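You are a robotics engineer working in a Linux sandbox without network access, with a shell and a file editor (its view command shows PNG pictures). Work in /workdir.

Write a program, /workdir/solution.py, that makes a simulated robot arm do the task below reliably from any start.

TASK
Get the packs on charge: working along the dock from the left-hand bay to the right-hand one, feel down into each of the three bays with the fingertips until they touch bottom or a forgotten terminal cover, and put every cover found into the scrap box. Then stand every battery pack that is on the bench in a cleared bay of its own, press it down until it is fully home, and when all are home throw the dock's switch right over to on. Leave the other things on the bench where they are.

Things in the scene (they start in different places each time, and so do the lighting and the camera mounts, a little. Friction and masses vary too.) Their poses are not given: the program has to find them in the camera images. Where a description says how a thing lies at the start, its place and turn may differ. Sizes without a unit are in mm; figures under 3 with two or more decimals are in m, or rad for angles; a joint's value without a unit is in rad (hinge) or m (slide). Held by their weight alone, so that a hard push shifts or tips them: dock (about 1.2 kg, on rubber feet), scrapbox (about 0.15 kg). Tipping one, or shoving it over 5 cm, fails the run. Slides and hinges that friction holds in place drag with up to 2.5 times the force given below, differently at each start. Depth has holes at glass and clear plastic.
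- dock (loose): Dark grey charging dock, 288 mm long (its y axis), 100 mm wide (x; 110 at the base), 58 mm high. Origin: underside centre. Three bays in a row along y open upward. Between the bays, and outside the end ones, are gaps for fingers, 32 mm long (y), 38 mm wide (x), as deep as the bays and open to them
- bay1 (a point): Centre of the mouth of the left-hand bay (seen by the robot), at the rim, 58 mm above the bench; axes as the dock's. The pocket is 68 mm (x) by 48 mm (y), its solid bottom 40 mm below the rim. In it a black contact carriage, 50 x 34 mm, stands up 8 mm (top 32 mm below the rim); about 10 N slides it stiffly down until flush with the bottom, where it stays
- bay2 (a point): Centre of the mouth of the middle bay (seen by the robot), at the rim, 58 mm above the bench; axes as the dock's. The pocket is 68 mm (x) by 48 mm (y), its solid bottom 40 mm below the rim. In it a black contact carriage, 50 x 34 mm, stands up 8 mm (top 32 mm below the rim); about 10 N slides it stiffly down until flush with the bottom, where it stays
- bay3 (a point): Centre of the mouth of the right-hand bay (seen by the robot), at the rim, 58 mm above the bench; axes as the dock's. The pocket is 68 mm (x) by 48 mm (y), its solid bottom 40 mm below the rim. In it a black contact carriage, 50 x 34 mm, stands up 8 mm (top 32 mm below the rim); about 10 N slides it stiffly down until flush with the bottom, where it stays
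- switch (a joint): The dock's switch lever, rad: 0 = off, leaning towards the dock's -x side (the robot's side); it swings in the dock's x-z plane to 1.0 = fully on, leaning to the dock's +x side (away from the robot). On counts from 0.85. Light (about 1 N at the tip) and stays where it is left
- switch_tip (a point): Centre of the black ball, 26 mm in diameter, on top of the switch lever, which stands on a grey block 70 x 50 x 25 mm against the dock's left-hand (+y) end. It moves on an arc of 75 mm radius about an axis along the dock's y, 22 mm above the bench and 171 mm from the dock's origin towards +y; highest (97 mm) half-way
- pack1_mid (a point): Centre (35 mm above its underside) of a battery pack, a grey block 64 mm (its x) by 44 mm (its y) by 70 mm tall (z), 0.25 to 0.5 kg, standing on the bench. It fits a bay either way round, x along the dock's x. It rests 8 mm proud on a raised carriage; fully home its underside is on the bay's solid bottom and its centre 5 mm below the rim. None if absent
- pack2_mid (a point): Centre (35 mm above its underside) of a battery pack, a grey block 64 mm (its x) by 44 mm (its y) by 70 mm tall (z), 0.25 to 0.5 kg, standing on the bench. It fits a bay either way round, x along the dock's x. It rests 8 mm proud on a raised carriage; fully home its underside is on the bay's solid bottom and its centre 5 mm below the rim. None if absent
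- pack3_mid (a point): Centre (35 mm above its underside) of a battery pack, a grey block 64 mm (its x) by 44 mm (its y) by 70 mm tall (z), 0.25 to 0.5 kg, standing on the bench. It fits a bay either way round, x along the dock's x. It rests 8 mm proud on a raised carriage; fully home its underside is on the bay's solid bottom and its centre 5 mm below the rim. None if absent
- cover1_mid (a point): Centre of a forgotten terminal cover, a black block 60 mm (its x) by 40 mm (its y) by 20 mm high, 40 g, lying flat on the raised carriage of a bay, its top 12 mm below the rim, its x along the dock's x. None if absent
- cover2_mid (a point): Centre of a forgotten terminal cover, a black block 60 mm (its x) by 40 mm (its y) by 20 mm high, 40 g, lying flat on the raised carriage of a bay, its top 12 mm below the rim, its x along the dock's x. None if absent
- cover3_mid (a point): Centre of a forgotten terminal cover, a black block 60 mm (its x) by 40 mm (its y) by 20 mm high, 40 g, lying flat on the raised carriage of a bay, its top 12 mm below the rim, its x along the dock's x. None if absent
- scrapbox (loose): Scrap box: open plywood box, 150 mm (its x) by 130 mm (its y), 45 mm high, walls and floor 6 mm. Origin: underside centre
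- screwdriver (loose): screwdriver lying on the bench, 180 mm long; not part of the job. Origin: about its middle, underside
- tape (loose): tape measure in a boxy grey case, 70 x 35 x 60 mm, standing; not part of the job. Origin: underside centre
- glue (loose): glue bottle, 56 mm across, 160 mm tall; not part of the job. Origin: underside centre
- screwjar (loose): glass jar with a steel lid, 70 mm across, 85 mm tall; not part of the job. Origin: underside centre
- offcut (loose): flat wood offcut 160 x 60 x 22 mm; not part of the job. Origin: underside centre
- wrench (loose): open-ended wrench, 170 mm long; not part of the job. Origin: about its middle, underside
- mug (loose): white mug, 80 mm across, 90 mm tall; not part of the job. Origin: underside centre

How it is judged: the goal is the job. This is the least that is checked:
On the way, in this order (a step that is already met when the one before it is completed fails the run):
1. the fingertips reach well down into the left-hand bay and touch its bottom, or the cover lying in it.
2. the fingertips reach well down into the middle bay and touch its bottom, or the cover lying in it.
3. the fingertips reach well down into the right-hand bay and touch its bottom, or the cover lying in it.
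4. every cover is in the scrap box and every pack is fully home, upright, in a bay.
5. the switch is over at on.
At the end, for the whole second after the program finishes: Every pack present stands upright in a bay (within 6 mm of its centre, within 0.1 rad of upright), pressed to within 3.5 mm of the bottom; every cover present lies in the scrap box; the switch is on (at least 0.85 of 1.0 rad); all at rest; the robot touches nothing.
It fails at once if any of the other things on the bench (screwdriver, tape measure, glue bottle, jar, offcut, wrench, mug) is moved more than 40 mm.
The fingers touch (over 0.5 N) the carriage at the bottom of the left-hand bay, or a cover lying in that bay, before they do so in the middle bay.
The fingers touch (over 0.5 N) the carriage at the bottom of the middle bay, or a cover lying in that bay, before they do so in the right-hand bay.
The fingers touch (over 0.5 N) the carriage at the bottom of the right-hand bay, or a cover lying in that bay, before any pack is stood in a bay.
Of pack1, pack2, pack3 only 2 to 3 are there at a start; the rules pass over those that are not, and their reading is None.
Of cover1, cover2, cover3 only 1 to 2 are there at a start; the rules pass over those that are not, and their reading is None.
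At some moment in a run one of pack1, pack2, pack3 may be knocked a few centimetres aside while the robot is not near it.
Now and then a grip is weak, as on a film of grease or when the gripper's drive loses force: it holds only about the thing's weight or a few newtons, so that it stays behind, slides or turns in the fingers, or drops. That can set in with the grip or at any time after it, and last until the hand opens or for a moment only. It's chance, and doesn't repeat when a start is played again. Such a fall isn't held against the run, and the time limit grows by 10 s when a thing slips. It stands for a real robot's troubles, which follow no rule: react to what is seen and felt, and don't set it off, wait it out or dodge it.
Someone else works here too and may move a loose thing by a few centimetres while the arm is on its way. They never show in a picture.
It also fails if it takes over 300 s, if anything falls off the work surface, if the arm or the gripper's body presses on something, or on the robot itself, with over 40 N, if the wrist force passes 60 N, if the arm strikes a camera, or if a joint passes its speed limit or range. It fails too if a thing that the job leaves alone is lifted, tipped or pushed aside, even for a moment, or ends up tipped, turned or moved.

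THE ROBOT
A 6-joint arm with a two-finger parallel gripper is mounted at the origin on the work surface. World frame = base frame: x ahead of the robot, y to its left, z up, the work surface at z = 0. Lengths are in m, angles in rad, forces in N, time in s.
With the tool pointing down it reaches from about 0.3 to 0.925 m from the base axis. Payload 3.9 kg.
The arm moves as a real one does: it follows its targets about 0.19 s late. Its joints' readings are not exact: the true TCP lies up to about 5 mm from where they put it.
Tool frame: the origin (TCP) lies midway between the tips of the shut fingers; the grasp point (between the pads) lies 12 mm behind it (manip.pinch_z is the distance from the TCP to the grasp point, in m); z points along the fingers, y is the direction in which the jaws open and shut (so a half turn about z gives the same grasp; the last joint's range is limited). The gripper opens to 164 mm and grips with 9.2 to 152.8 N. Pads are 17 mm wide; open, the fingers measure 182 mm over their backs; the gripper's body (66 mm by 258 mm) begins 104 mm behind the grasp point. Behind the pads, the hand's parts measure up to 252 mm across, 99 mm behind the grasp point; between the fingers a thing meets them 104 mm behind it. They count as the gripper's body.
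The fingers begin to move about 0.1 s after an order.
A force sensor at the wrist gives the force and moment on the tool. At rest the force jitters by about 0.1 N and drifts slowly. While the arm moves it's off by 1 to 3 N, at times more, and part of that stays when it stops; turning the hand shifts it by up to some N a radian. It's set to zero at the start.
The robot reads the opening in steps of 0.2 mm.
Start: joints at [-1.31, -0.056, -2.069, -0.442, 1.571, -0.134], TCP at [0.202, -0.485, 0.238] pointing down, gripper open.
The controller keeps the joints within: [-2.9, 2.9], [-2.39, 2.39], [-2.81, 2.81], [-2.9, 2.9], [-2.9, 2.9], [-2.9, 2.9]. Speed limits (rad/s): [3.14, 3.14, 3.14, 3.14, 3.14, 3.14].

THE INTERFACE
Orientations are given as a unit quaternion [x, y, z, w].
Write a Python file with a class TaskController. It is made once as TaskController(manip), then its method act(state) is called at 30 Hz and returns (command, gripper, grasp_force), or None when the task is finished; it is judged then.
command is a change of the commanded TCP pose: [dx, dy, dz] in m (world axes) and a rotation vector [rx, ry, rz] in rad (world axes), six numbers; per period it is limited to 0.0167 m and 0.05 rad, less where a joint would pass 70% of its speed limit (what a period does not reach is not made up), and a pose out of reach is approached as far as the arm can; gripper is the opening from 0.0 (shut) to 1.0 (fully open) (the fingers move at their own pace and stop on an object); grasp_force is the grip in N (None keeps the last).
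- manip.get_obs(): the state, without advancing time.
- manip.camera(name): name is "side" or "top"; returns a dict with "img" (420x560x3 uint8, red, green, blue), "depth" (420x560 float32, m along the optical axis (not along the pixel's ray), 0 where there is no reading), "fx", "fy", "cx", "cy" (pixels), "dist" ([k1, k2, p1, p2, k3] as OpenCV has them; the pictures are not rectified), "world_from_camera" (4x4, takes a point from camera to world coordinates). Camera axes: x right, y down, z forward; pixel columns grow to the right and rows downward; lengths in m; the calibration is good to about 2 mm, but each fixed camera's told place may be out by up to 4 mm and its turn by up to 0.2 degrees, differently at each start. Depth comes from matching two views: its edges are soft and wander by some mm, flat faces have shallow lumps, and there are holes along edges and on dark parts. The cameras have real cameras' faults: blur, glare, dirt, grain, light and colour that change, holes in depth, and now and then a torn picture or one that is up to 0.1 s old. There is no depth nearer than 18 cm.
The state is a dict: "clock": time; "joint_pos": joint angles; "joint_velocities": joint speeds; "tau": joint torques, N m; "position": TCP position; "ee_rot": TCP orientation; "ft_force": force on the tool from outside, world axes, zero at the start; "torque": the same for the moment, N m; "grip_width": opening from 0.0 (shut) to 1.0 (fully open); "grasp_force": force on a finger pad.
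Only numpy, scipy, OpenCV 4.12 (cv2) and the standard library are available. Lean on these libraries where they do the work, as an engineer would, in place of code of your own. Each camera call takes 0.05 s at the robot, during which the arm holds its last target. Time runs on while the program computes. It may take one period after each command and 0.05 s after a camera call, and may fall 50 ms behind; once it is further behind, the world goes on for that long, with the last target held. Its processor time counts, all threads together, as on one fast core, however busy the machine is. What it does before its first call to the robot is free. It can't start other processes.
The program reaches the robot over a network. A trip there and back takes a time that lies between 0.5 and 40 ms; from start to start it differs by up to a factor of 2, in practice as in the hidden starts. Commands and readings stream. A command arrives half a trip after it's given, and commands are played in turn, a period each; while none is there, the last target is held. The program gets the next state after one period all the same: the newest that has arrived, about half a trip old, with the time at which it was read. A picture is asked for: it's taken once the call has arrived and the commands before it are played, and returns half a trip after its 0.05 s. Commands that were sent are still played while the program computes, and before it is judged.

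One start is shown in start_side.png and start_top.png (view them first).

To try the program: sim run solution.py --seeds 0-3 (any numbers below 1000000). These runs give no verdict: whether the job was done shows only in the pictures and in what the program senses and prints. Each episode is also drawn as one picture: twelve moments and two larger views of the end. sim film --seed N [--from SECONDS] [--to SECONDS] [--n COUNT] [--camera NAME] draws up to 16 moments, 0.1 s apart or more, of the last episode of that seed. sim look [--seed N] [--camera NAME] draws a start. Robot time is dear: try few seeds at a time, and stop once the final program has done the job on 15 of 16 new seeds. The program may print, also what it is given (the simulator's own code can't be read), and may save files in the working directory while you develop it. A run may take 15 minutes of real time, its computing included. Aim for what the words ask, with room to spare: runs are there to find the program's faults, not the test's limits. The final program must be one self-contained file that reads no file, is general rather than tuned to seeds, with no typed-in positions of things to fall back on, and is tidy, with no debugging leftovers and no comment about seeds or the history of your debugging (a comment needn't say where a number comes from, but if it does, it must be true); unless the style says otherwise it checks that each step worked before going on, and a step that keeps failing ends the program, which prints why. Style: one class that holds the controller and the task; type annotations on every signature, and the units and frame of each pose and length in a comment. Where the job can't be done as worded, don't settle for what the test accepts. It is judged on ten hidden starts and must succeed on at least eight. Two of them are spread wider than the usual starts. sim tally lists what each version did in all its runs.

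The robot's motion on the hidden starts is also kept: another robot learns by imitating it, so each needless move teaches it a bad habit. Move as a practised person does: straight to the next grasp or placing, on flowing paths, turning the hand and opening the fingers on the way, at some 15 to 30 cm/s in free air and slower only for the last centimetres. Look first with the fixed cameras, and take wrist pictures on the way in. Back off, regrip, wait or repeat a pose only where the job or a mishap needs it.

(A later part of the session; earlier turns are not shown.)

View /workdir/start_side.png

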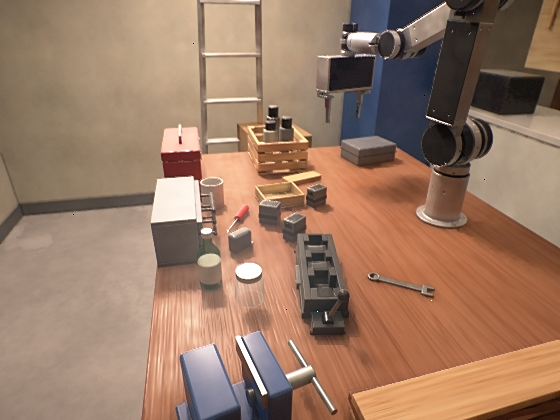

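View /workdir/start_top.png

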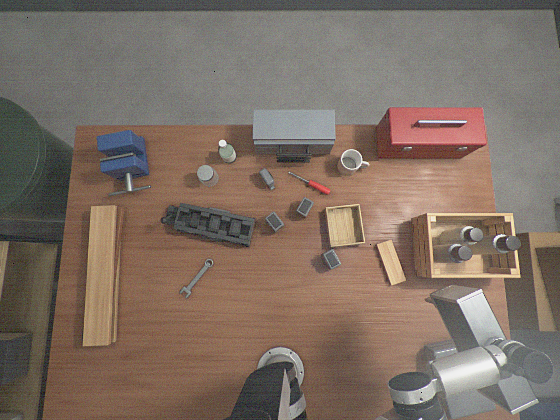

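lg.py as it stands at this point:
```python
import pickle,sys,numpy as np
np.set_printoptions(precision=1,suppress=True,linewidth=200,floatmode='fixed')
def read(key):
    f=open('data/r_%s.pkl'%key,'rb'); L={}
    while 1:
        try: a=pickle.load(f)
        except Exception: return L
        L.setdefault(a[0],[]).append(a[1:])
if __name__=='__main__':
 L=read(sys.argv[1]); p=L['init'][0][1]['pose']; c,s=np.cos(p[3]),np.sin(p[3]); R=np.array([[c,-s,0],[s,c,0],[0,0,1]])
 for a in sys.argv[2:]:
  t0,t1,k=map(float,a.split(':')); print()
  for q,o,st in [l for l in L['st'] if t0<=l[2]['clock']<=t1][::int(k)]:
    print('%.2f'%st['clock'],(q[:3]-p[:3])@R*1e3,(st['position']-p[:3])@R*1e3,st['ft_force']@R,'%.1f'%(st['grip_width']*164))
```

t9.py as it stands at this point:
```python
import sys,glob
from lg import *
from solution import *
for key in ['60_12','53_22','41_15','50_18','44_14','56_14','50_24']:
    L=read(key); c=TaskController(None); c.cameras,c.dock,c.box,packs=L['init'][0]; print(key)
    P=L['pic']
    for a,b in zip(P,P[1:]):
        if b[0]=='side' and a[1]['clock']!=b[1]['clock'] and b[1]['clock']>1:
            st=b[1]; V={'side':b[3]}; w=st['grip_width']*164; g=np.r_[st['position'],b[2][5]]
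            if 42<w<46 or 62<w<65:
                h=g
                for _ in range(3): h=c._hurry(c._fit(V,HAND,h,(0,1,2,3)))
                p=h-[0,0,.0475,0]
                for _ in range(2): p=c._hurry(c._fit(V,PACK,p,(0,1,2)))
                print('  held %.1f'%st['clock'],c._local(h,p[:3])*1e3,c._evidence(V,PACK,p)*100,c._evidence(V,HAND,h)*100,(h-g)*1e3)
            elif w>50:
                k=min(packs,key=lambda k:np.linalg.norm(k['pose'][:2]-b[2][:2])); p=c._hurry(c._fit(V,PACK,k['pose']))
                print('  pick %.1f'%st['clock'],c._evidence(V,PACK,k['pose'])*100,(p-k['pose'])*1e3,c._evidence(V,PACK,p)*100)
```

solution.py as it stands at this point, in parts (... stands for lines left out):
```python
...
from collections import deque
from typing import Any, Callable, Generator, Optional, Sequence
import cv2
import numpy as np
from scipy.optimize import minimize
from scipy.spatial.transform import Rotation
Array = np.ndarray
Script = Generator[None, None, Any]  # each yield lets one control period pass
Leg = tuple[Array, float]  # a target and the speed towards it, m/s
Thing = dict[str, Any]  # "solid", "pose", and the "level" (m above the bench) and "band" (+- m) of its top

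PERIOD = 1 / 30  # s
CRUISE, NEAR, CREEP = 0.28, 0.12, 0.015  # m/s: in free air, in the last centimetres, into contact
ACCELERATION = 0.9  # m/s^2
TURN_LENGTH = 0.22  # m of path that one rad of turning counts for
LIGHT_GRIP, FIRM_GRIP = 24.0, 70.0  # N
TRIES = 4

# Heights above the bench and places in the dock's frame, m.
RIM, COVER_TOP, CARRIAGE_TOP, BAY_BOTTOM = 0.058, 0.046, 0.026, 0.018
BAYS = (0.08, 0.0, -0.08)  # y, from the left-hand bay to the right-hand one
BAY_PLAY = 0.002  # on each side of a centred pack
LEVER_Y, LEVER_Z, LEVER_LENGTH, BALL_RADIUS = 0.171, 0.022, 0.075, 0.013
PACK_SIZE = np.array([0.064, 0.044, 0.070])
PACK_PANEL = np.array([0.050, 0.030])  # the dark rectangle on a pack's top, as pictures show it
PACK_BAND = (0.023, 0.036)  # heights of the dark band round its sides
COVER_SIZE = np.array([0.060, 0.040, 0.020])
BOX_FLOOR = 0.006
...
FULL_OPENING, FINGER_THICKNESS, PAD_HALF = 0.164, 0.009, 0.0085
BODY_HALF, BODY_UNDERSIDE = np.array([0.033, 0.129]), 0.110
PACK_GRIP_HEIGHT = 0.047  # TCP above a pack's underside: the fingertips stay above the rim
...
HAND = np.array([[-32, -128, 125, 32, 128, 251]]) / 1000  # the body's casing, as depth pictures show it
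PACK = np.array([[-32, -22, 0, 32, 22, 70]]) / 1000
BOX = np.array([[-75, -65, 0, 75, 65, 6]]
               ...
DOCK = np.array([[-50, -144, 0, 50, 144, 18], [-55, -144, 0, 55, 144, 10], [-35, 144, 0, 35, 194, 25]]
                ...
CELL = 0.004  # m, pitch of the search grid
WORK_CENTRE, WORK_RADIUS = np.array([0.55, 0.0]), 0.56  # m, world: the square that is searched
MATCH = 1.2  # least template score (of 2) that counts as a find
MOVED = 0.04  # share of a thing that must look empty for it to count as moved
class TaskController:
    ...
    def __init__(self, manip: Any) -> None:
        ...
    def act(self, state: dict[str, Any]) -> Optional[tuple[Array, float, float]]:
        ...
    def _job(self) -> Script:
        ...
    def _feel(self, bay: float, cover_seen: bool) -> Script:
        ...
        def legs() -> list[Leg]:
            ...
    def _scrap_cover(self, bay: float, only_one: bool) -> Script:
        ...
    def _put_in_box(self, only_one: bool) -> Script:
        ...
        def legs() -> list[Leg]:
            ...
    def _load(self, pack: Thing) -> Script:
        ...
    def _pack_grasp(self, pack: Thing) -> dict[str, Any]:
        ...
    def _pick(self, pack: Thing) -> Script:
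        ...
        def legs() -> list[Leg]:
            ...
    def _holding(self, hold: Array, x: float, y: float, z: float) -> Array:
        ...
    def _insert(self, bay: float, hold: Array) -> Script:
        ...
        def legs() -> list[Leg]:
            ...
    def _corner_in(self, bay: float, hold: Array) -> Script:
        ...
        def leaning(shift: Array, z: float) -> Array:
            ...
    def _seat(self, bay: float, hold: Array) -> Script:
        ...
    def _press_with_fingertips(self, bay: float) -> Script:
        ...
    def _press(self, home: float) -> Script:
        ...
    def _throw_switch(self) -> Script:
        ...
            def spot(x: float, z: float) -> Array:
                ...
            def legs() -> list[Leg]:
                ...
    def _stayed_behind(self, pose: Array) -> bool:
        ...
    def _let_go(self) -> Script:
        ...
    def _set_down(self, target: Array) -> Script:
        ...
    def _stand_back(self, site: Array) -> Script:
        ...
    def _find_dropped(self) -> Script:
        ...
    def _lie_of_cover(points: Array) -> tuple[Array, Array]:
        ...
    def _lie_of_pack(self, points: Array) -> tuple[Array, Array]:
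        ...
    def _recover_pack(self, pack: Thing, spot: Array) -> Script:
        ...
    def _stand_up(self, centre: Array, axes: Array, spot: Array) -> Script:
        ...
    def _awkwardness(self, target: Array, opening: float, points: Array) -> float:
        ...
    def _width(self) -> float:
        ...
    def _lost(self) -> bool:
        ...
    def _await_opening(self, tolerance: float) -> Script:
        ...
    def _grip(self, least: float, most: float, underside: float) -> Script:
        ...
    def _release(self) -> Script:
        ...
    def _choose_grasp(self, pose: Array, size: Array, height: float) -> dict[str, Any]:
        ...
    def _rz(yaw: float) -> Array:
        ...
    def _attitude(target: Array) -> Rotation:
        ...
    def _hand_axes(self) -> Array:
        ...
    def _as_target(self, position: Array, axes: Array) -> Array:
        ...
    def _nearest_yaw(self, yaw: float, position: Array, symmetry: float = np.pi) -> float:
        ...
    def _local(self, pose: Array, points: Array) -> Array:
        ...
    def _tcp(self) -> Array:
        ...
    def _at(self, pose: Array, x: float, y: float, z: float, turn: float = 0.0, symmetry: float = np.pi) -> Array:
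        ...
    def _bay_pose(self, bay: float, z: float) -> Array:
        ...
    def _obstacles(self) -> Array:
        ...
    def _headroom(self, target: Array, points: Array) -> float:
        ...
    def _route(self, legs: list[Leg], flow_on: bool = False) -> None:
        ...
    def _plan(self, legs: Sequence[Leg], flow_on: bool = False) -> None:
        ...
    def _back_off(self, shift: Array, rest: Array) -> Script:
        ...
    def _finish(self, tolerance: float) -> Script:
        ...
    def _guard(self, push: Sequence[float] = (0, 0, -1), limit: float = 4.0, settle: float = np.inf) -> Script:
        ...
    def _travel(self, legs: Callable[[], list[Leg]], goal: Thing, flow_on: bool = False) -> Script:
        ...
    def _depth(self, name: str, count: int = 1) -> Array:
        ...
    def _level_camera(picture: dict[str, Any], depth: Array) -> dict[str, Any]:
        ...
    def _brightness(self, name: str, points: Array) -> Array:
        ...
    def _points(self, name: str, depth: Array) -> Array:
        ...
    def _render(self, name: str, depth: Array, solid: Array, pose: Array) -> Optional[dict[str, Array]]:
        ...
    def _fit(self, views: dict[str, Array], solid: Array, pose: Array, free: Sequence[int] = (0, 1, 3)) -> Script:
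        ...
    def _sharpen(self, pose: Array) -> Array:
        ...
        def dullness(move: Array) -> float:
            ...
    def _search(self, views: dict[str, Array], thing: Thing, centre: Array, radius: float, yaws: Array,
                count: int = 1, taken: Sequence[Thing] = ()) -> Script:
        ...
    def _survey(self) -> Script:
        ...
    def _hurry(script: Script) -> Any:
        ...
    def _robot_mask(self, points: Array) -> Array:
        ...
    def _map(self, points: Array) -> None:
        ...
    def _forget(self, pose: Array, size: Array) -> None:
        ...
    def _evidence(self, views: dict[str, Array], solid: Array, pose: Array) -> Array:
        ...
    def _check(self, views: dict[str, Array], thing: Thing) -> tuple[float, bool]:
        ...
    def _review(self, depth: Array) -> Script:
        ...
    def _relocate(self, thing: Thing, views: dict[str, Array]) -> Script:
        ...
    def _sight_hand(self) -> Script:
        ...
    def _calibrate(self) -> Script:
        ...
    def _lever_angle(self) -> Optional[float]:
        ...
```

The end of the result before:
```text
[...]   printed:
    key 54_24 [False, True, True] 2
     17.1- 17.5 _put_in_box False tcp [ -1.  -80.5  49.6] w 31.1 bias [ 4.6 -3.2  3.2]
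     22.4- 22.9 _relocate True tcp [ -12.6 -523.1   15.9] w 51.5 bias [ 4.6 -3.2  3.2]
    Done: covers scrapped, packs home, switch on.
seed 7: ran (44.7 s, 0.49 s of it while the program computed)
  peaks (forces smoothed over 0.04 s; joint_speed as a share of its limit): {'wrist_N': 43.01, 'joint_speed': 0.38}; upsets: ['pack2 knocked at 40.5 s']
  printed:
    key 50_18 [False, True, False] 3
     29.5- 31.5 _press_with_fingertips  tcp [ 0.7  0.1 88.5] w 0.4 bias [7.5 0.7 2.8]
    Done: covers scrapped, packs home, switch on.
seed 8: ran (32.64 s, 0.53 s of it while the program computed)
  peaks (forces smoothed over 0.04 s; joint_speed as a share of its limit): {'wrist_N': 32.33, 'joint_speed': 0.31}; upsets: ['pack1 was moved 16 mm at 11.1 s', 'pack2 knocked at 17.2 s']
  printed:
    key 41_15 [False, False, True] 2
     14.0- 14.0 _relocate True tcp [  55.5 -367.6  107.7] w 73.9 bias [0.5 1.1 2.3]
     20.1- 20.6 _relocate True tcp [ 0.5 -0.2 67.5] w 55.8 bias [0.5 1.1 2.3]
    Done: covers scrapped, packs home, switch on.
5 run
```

```bash
cd /workdir; cat > t10.py <<'E'
from lg import *
for key in sys.argv[1:]:
    L=read(key); print(key); last=-1; out=''
    for q,o,st in L['st']:
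        f=st['grasp_force']
        if abs(f-last)>3 and st['grip_width']>.1: out+=' %.2f:%.0f(%.1f,z%.0f)'%(st['clock'],f,st['grip_width']*164,st['position'][2]*1e3); last=f
        if f<1 and out and o>0: print('  ',out); out=''
E
python t10.py 60_12 53_22 54_24 50_18; python lg.py 54_24 16.9:17.6:1; python lg.py 53_22 17.7:20.5:2
```

```text
60_12
    10.01:70(39.4,z33) 13.22:0(40.1,z20)
    15.65:70(43.7,z51) 17.59:24(43.9,z161) 18.16:70(43.4,z117) 20.13:0(43.9,z77)
    24.79:70(43.7,z51) 26.27:24(43.9,z180) 27.01:70(43.7,z118) 29.19:0(44.6,z69)
53_22
    6.62:70(39.4,z33) 10.57:23(39.6,z47) 10.61:0(41.9,z47)
    18.41:67(43.7,z51) 18.44:70(43.7,z51) 19.81:24(43.9,z149) 20.31:70(43.4,z116) 26.94:0(44.1,z77)
    30.07:65(43.7,z51) 30.11:70(43.7,z51) 32.01:24(43.9,z179) 32.71:70(43.7,z118) 34.84:0(44.1,z69)
54_24
    8.55:70(39.4,z33) 8.75:39(39.6,z33) 8.78:14(39.9,z33) 8.82:10(39.9,z33) 12.21:0(40.5,z20)
    17.04:70(39.4,z33) 17.24:22(39.9,z33) 17.27:7(39.9,z33) 17.31:2(39.9,z33)
    19.31:70(39.4,z33) 22.75:0(51.3,z19)
    25.01:70(43.7,z51) 27.39:24(43.9,z148) 27.86:70(43.7,z117) 29.97:0(44.1,z70)
    32.93:70(43.7,z51) 34.58:24(43.9,z164) 35.17:70(43.7,z118) 37.39:0(44.8,z69)
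50_18
    8.43:70(39.4,z32) 11.86:0(40.1,z19)
    17.43:70(43.7,z50) 19.24:24(43.9,z150) 19.74:70(43.7,z116) 21.89:0(44.6,z69)
    24.97:70(43.7,z50) 26.75:24(43.9,z178) 27.45:70(43.4,z117) 29.43:0(44.6,z76)
    34.50:70(43.7,z50) 36.42:24(43.9,z178) 37.12:70(43.7,z117) 39.23:0(44.1,z69)

16.91 [  4.8 -83.0  32.2] [  5.0 -83.1  32.8] [-0.5 -0.2  0.2] 56.0
16.94 [  4.8 -83.0  32.2] [  5.0 -83.1  32.7] [-0.6 -0.3  0.2] 51.7
16.98 [  4.8 -83.0  32.2] [  5.0 -83.1  32.7] [-0.7 -0.3  0.1] 47.0
17.01 [  4.8 -83.0  32.2] [  5.0 -83.1  32.6] [-0.9  1.0  0.3] 42.3
17.04 [  4.8 -83.0  32.2] [  5.0 -83.1  32.6] [-0.7 -0.6  0.6] 39.4
17.07 [  4.8 -83.0  32.2] [  5.0 -83.1  32.6] [-1.1 -0.3  1.2] 39.4
17.11 [  4.8 -83.0  32.9] [  5.0 -83.1  32.6] [-1.1 -0.3  1.4] 39.4
17.14 [  4.8 -83.0  34.3] [  5.0 -83.1  32.6] [-1.2 -0.4  1.6] 39.4
17.18 [  4.8 -83.0  36.8] [  5.0 -83.1  32.6] [-1.3 -0.4  1.7] 39.4
17.21 [  4.8 -83.0  40.3] [  5.0 -83.1  32.6] [-1.4 -0.4  1.8] 39.4
17.24 [  4.8 -83.0  44.8] [  5.0 -83.1  32.6] [-0.9  0.0  1.3] 39.9
17.27 [  4.8 -83.0  50.4] [  4.8 -83.2  32.7] [-0.3  0.1 -1.0] 39.9
17.31 [  4.8 -83.0  56.9] [  4.4 -83.3  33.2] [-0.5  0.3 -1.3] 39.9
17.34 [  4.8 -83.0  64.4] [  3.8 -83.4  34.2] [-1.5  0.5 -2.3] 40.1
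17.38 [  4.8 -83.0  71.4] [  3.4 -83.5  36.1] [-1.5  0.8 -2.3] 40.1
17.41 [  4.8 -83.0  77.4] [  3.3 -83.5  38.9] [-0.8  1.3 -2.8] 40.1
17.44 [  4.8 -83.7  82.6] [  3.4 -83.5  42.8] [-0.9 -0.1 -2.6] 39.9
17.48 [  4.7 -85.9  87.2] [  3.6 -83.5  47.5] [-0.1  0.5 -2.6] 39.2
17.51 [  4.7 -85.9  87.2] [  3.8 -83.4  52.8] [ 0.8  0.9 -0.9] 31.1
17.54 [  4.7 -85.9  87.2] [  4.0 -83.4  58.4] [ 0.3 -0.5 -0.9] 21.0
17.57 [  4.7 -85.9  87.2] [  4.2 -83.3  64.2] [ 1.1 -0.2 -0.7] 11.4

17.71 [ 123.4 -185.1   54.1] [ 122.8 -183.8   81.3] [ 0.7 -0.9 -0.5] 73.9
17.77 [ 123.4 -185.1   50.5] [ 123.8 -184.4   73.6] [ 0.2  0.3 -1.4] 73.9
17.84 [ 123.4 -185.1   50.1] [ 124.0 -184.7   65.8] [-0.1 -1.1 -1.7] 73.9
17.91 [ 123.4 -185.1   50.1] [ 123.8 -184.9   59.2] [ 0.3 -1.0 -1.3] 73.9
17.98 [ 123.4 -185.1   50.1] [ 123.6 -185.0   55.0] [ 0.2 -0.5 -1.6] 73.9
18.04 [ 123.4 -185.1   50.1] [ 123.6 -185.1   52.8] [ 0.2 -0.1 -0.0] 73.9
18.24 [ 123.4 -185.1   50.1] [ 123.7 -185.1   51.1] [-0.4 -0.5  0.1] 67.0
18.31 [ 123.4 -185.1   50.1] [ 123.7 -185.2   50.9] [-0.3 -0.4  0.1] 57.8
18.38 [ 123.4 -185.1   50.1] [ 123.7 -185.2   50.8] [-0.2 -0.3  0.1] 48.1
18.44 [ 123.4 -185.1   50.1] [ 123.7 -185.3   50.7] [-0.9 -0.2  1.4] 43.7
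18.51 [ 123.4 -185.1   52.3] [ 123.7 -185.3   50.7] [-1.6 -0.3  2.2] 43.7
18.57 [ 123.4 -185.1   58.3] [ 123.7 -185.3   50.7] [-1.3 -0.3  2.2] 43.7
18.64 [ 123.4 -185.1   68.3] [ 123.4 -185.3   50.8] [ 0.3 -0.1 -3.6] 43.7
18.71 [ 123.4 -185.1   82.4] [ 121.9 -185.4   52.0] [ 0.0  0.1 -5.6] 43.7
18.77 [ 123.4 -185.1  100.0] [ 121.3 -185.4   56.9] [ 0.5 -0.5 -5.8] 43.7
18.84 [ 123.4 -185.1  115.2] [ 121.8 -185.4   66.2] [-0.0  0.2 -5.1] 43.7
18.91 [ 123.1 -184.6  126.6] [ 122.2 -185.4   78.6] [-1.1  0.5 -4.1] 43.7
18.98 [ 120.0 -179.8  135.6] [ 122.7 -185.3   93.0] [ 0.4  0.5 -3.4] 43.7
19.04 [ 113.3 -169.5  142.9] [ 123.1 -185.3  106.9] [ 0.1 -0.4 -2.7] 43.7
19.11 [ 104.0 -154.9  147.7] [ 122.2 -184.1  119.0] [ 1.5 -2.1 -3.0] 43.7
19.18 [  94.0 -139.4  150.3] [ 119.0 -179.5  129.1] [ 1.4 -2.5 -2.8] 43.7
19.24 [  83.9 -123.8  151.5] [ 114.1 -170.8  137.7] [ 2.1 -2.4 -1.2] 43.7
19.31 [  73.8 -108.1  151.8] [ 107.2 -158.9  144.0] [ 1.6 -1.5 -1.6] 43.7
19.38 [ 63.7 -92.4 151.8] [  98.4 -145.1  147.9] [ 1.1 -0.6 -2.3] 43.7
19.44 [ 53.6 -76.7 151.8] [  88.9 -130.3  150.0] [ 0.2 -1.1 -1.1] 43.7
19.51 [ 43.5 -61.0 151.5] [  78.9 -115.1  151.0] [-0.2 -0.4 -4.0] 43.7
19.57 [ 33.4 -45.3 150.4] [ 68.7 -99.6 151.3] [ 0.5 -0.4 -4.0] 43.7
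19.64 [ 23.4 -29.8 147.9] [ 58.7 -84.0 151.5] [-0.0  1.6 -4.0] 43.7
19.71 [ 14.0 -15.2 143.2] [ 48.7 -68.3 151.3] [-0.7  1.3 -3.5] 43.7
19.84 [  7.3  -4.7 136.1] [ 30.0 -39.5 148.4] [-1.3  2.5 -3.1] 43.9
19.91 [  4.0   0.4 127.5] [ 23.4 -29.4 146.5] [ 1.4 -0.1 -3.8] 43.9
19.98 [  3.5   1.2 120.6] [ 17.5 -19.5 143.5] [-0.3 -0.2 -1.4] 43.9
20.04 [  3.5   1.2 115.1] [ 12.2 -11.1 138.0] [-0.8  0.9 -1.7] 43.9
20.11 [  3.5   1.2 113.3] [  8.3  -5.6 131.1] [-1.7  0.4 -2.1] 43.9
20.18 [  3.5   1.2 112.3] [  6.0  -2.6 124.6] [-0.2 -0.3 -2.9] 43.9
20.24 [  3.5   1.2 111.7] [  4.7  -1.1 119.5] [-0.3  0.2 -5.0] 43.9
20.31 [  4.3  -0.3 118.4] [  4.3  -0.3 116.4] [-3.8 -1.6  4.4] 43.4
20.38 [  3.8   0.3 119.6] [  4.2   0.3 114.6] [ 0.6  0.4 -3.6] 43.4
20.44 [  3.0   0.2 121.2] [  3.9   0.2 114.4] [ 0.6  0.9 -4.8] 43.4
```

```bash
cd /workdir; sed -i "s/for key in \[.*\]:/for key in sys.argv[1:]:/" t9.py; python t9.py 60_12 53_22 50_18 | grep -v pick;  python lg.py 50_18 26.6:28.2:2 | cut -d']' -f2,3,4
```

```text
60_12
  held 17.5 [  0.6  -0.2 -50.9] [78.3  0.0] [80.3  0.0] [-0.5  7.5  1.4 50.1]
  held 26.2 [  0.1  -1.3 -49.4] [73.0  0.0] [81.3  0.0] [  -2.2    7.1    0.1 -119.5]
53_22
  held 19.7 [ -2.5  -1.2 -49.9] [79.1  0.3] [83.8  0.0] [-2.5  3.8  0.3 18.9]
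  held 31.9 [ -2.1  -0.3 -47.8] [78.4  1.1] [87.9  0.0] [-0.7  3.8  0.2 79.5]
50_18
  held 19.1 [ -3.4  -1.2 -49.8] [75.7  0.3] [86.0  0.0] [-5.1 -4.2  2.2 11.6]
  held 26.6 [ -4.2  -1.7 -50.3] [77.8  0.0] [81.6  0.0] [-2.1  6.3  1.3 -7.7]
  held 36.3 [ -5.6  -0.4 -49.7] [78.8  0.0] [87.9  0.0] [-2.2  6.1  1.7 68.7]

 [-10.6 -87.3 181.2] [-0.2 -0.2 -1.4] 43.7
 [ -1.8 -47.8 178.2] [ 0.7  1.9 -3.5] 43.9
 [  0.4 -35.8 176.3] [-1.8  1.2 -3.0] 43.9
 [  2.9 -25.3 173.8] [ 0.3 -0.2 -1.5] 43.9
 [  5.4 -15.4 169.4] [ 0.4  0.3 -3.6] 43.9
 [  7.1  -8.1 162.8] [-0.5  1.7 -5.9] 43.9
 [  8.6  -3.5 155.8] [ 0.2  1.1 -3.4] 43.9
 [  9.4  -1.0 148.2] [ 0.2 -0.5 -2.2] 43.9
 [  9.4   0.1 139.9] [ 0.7  0.0 -4.9] 43.9
 [  9.5   0.7 132.0] [ 0.8  0.2 -4.7] 43.9
 [  9.4   0.9 124.8] [-0.0  0.3 -5.4] 43.9
 [  9.3   0.9 119.4] [-0.3 -0.0 -5.3] 43.9
 [  9.4   1.0 116.0] [-0.8  0.2 -4.6] 43.4
 [  9.5   1.2 114.0] [-0.1 -0.2 -4.4] 43.4
 [  9.5   1.3 112.5] [-0.2  0.2 -3.9] 43.4
 [  9.5   1.3 111.4] [-0.1 -0.2 -4.0] 43.4
 [  9.5   1.4 110.3] [-0.4 -0.1 -3.8] 43.4
 [  9.5   1.4 109.4] [-0.2 -0.1 -3.5] 43.4
 [  9.4   1.4 108.4] [-0.2 -0.2 -3.7] 43.4
 [  9.4   1.4 107.5] [ 0.0 -0.4 -4.3] 43.4
 [  9.4   1.4 106.6] [ 0.0 -0.2 -3.8] 43.4
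 [  9.4   1.4 105.7] [-0.6 -0.1 -3.9] 43.4
 [  9.4   1.4 104.8] [-0.7 -0.3 -3.9] 43.4
```

```bash
cd /workdir; (sed 's/= 24.0, 70.0/= 70.0, 70.0/' solution.py; cat dev_tail.py) > dev.py; sim run dev.py --seeds 4-5 | grep -v drawn; sim run dev.py --seeds 12-17 | grep -v drawn
```

```text
seed 4: ran (33.05 s, 0.51 s of it while the program computed)
  peaks (forces smoothed over 0.04 s; joint_speed as a share of its limit): {'wrist_N': 22.07, 'joint_speed': 0.25}
  printed:
    key 60_12 [False, False, True] 2
    Done: covers scrapped, packs home, switch on.
seed 5: ran (39.02 s, 0.53 s of it while the program computed)
  peaks (forces smoothed over 0.04 s; joint_speed as a share of its limit): {'wrist_N': 22.03, 'joint_speed': 0.29}
  printed:
    key 53_22 [True, False, False] 2
     23.7- 25.8 _press_with_fingertips  tcp [ 0.8  0.2 88.3] w 0.4 bias [3.1 1.1 3.1]
    Done: covers scrapped, packs home, switch on.
2 run
seed 12: ran (52.02 s, 0.54 s of it while the program computed)
  peaks (forces smoothed over 0.04 s; joint_speed as a share of its limit): {'wrist_N': 38.75, 'joint_speed': 0.32}; upsets: ['pack1 knocked at 16.7 s']
  printed:
    key 48_22 [True, False, True] 3
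     19.9- 20.5 _relocate True tcp [  54.8 -453.3   15.8] w 51.5 bias [3.5 1.2 3. ]
     27.6- 29.6 _press_with_fingertips  tcp [ 0.7 80.4 88.4] w 0.4 bias [3.5 1.2 3. ]
    Done: covers scrapped, packs home, switch on.
seed 13: ran (52.3 s, 0.52 s of it while the program computed)
  peaks (forces smoothed over 0.04 s; joint_speed as a share of its limit): {'wrist_N': 24.72, 'joint_speed': 0.39}; upsets: ['pack1 was moved 32 mm at 3.0 s']
  printed:
    key 58_21 [True, True, False] 3
      5.2-  5.9 _relocate True tcp [ 0.1 79.9 48.2] w 0.4 bias [ 0.6 -0.8  3.4]
      7.5-  7.9 _put_in_box False tcp [-1.1 79.4 49.7] w 30.5 bias [ 2.2 -1.1  3.4]
    Done: covers scrapped, packs home, switch on.
seed 14: ran (46.78 s, 0.52 s of it while the program computed)
  peaks (forces smoothed over 0.04 s; joint_speed as a share of its limit): {'wrist_N': 30.82, 'joint_speed': 0.33}
  printed:
    key 44_18 [True, False, True] 3
    Done: covers scrapped, packs home, switch on.
seed 15: ran (42.35 s, 0.51 s of it while the program computed)
  peaks (forces smoothed over 0.04 s; joint_speed as a share of its limit): {'wrist_N': 29.33, 'joint_speed': 0.43}; upsets: ['pack3 knocked at 38.6 s']
  printed:
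    key 44_20 [False, True, False] 3
    Done: covers scrapped, packs home, switch on.
seed 16: ran (63.96 s, 0.53 s of it while the program computed)
  peaks (forces smoothed over 0.04 s; joint_speed as a share of its limit): {'wrist_N': 18.69, 'joint_speed': 0.31}; upsets: ['pack1 was moved 20 mm at 2.2 s']
  printed:
    key 62_16 [False, True, True] 3
      5.2-  5.8 _relocate True tcp [ 0.  79.8 27.9] w 0.4 bias [ 1.8 -1.3  3.4]
      8.8-  9.2 _put_in_box False tcp [-1.1 -0.4 51.3] w 26.4 bias [3.5 0.4 3.4]
     28.1- 33.0 _corner_in True tcp [ -2.   79.5 102.5] w 43.7 bias [3.5 2.3 3.4]
     40.8- 46.0 _corner_in True tcp [ -1.7  -0.5 103.1] w 43.7 bias [3.4 0.7 3.4]
     56.5- 58.6 _press_with_fingertips  tcp [  0.8 -80.1  88.2] w 0.4 bias [3.4 0.7 3.4]
    Done: covers scrapped, packs home, switch on.
seed 17: ran (34.23 s, 0.47 s of it while the program computed)
  peaks (forces smoothed over 0.04 s; joint_speed as a share of its limit): {'wrist_N': 24.82, 'joint_speed': 0.34}
  printed:
    key 51_23 [False, True, False] 2
    Done: covers scrapped, packs home, switch on.
6 run
```

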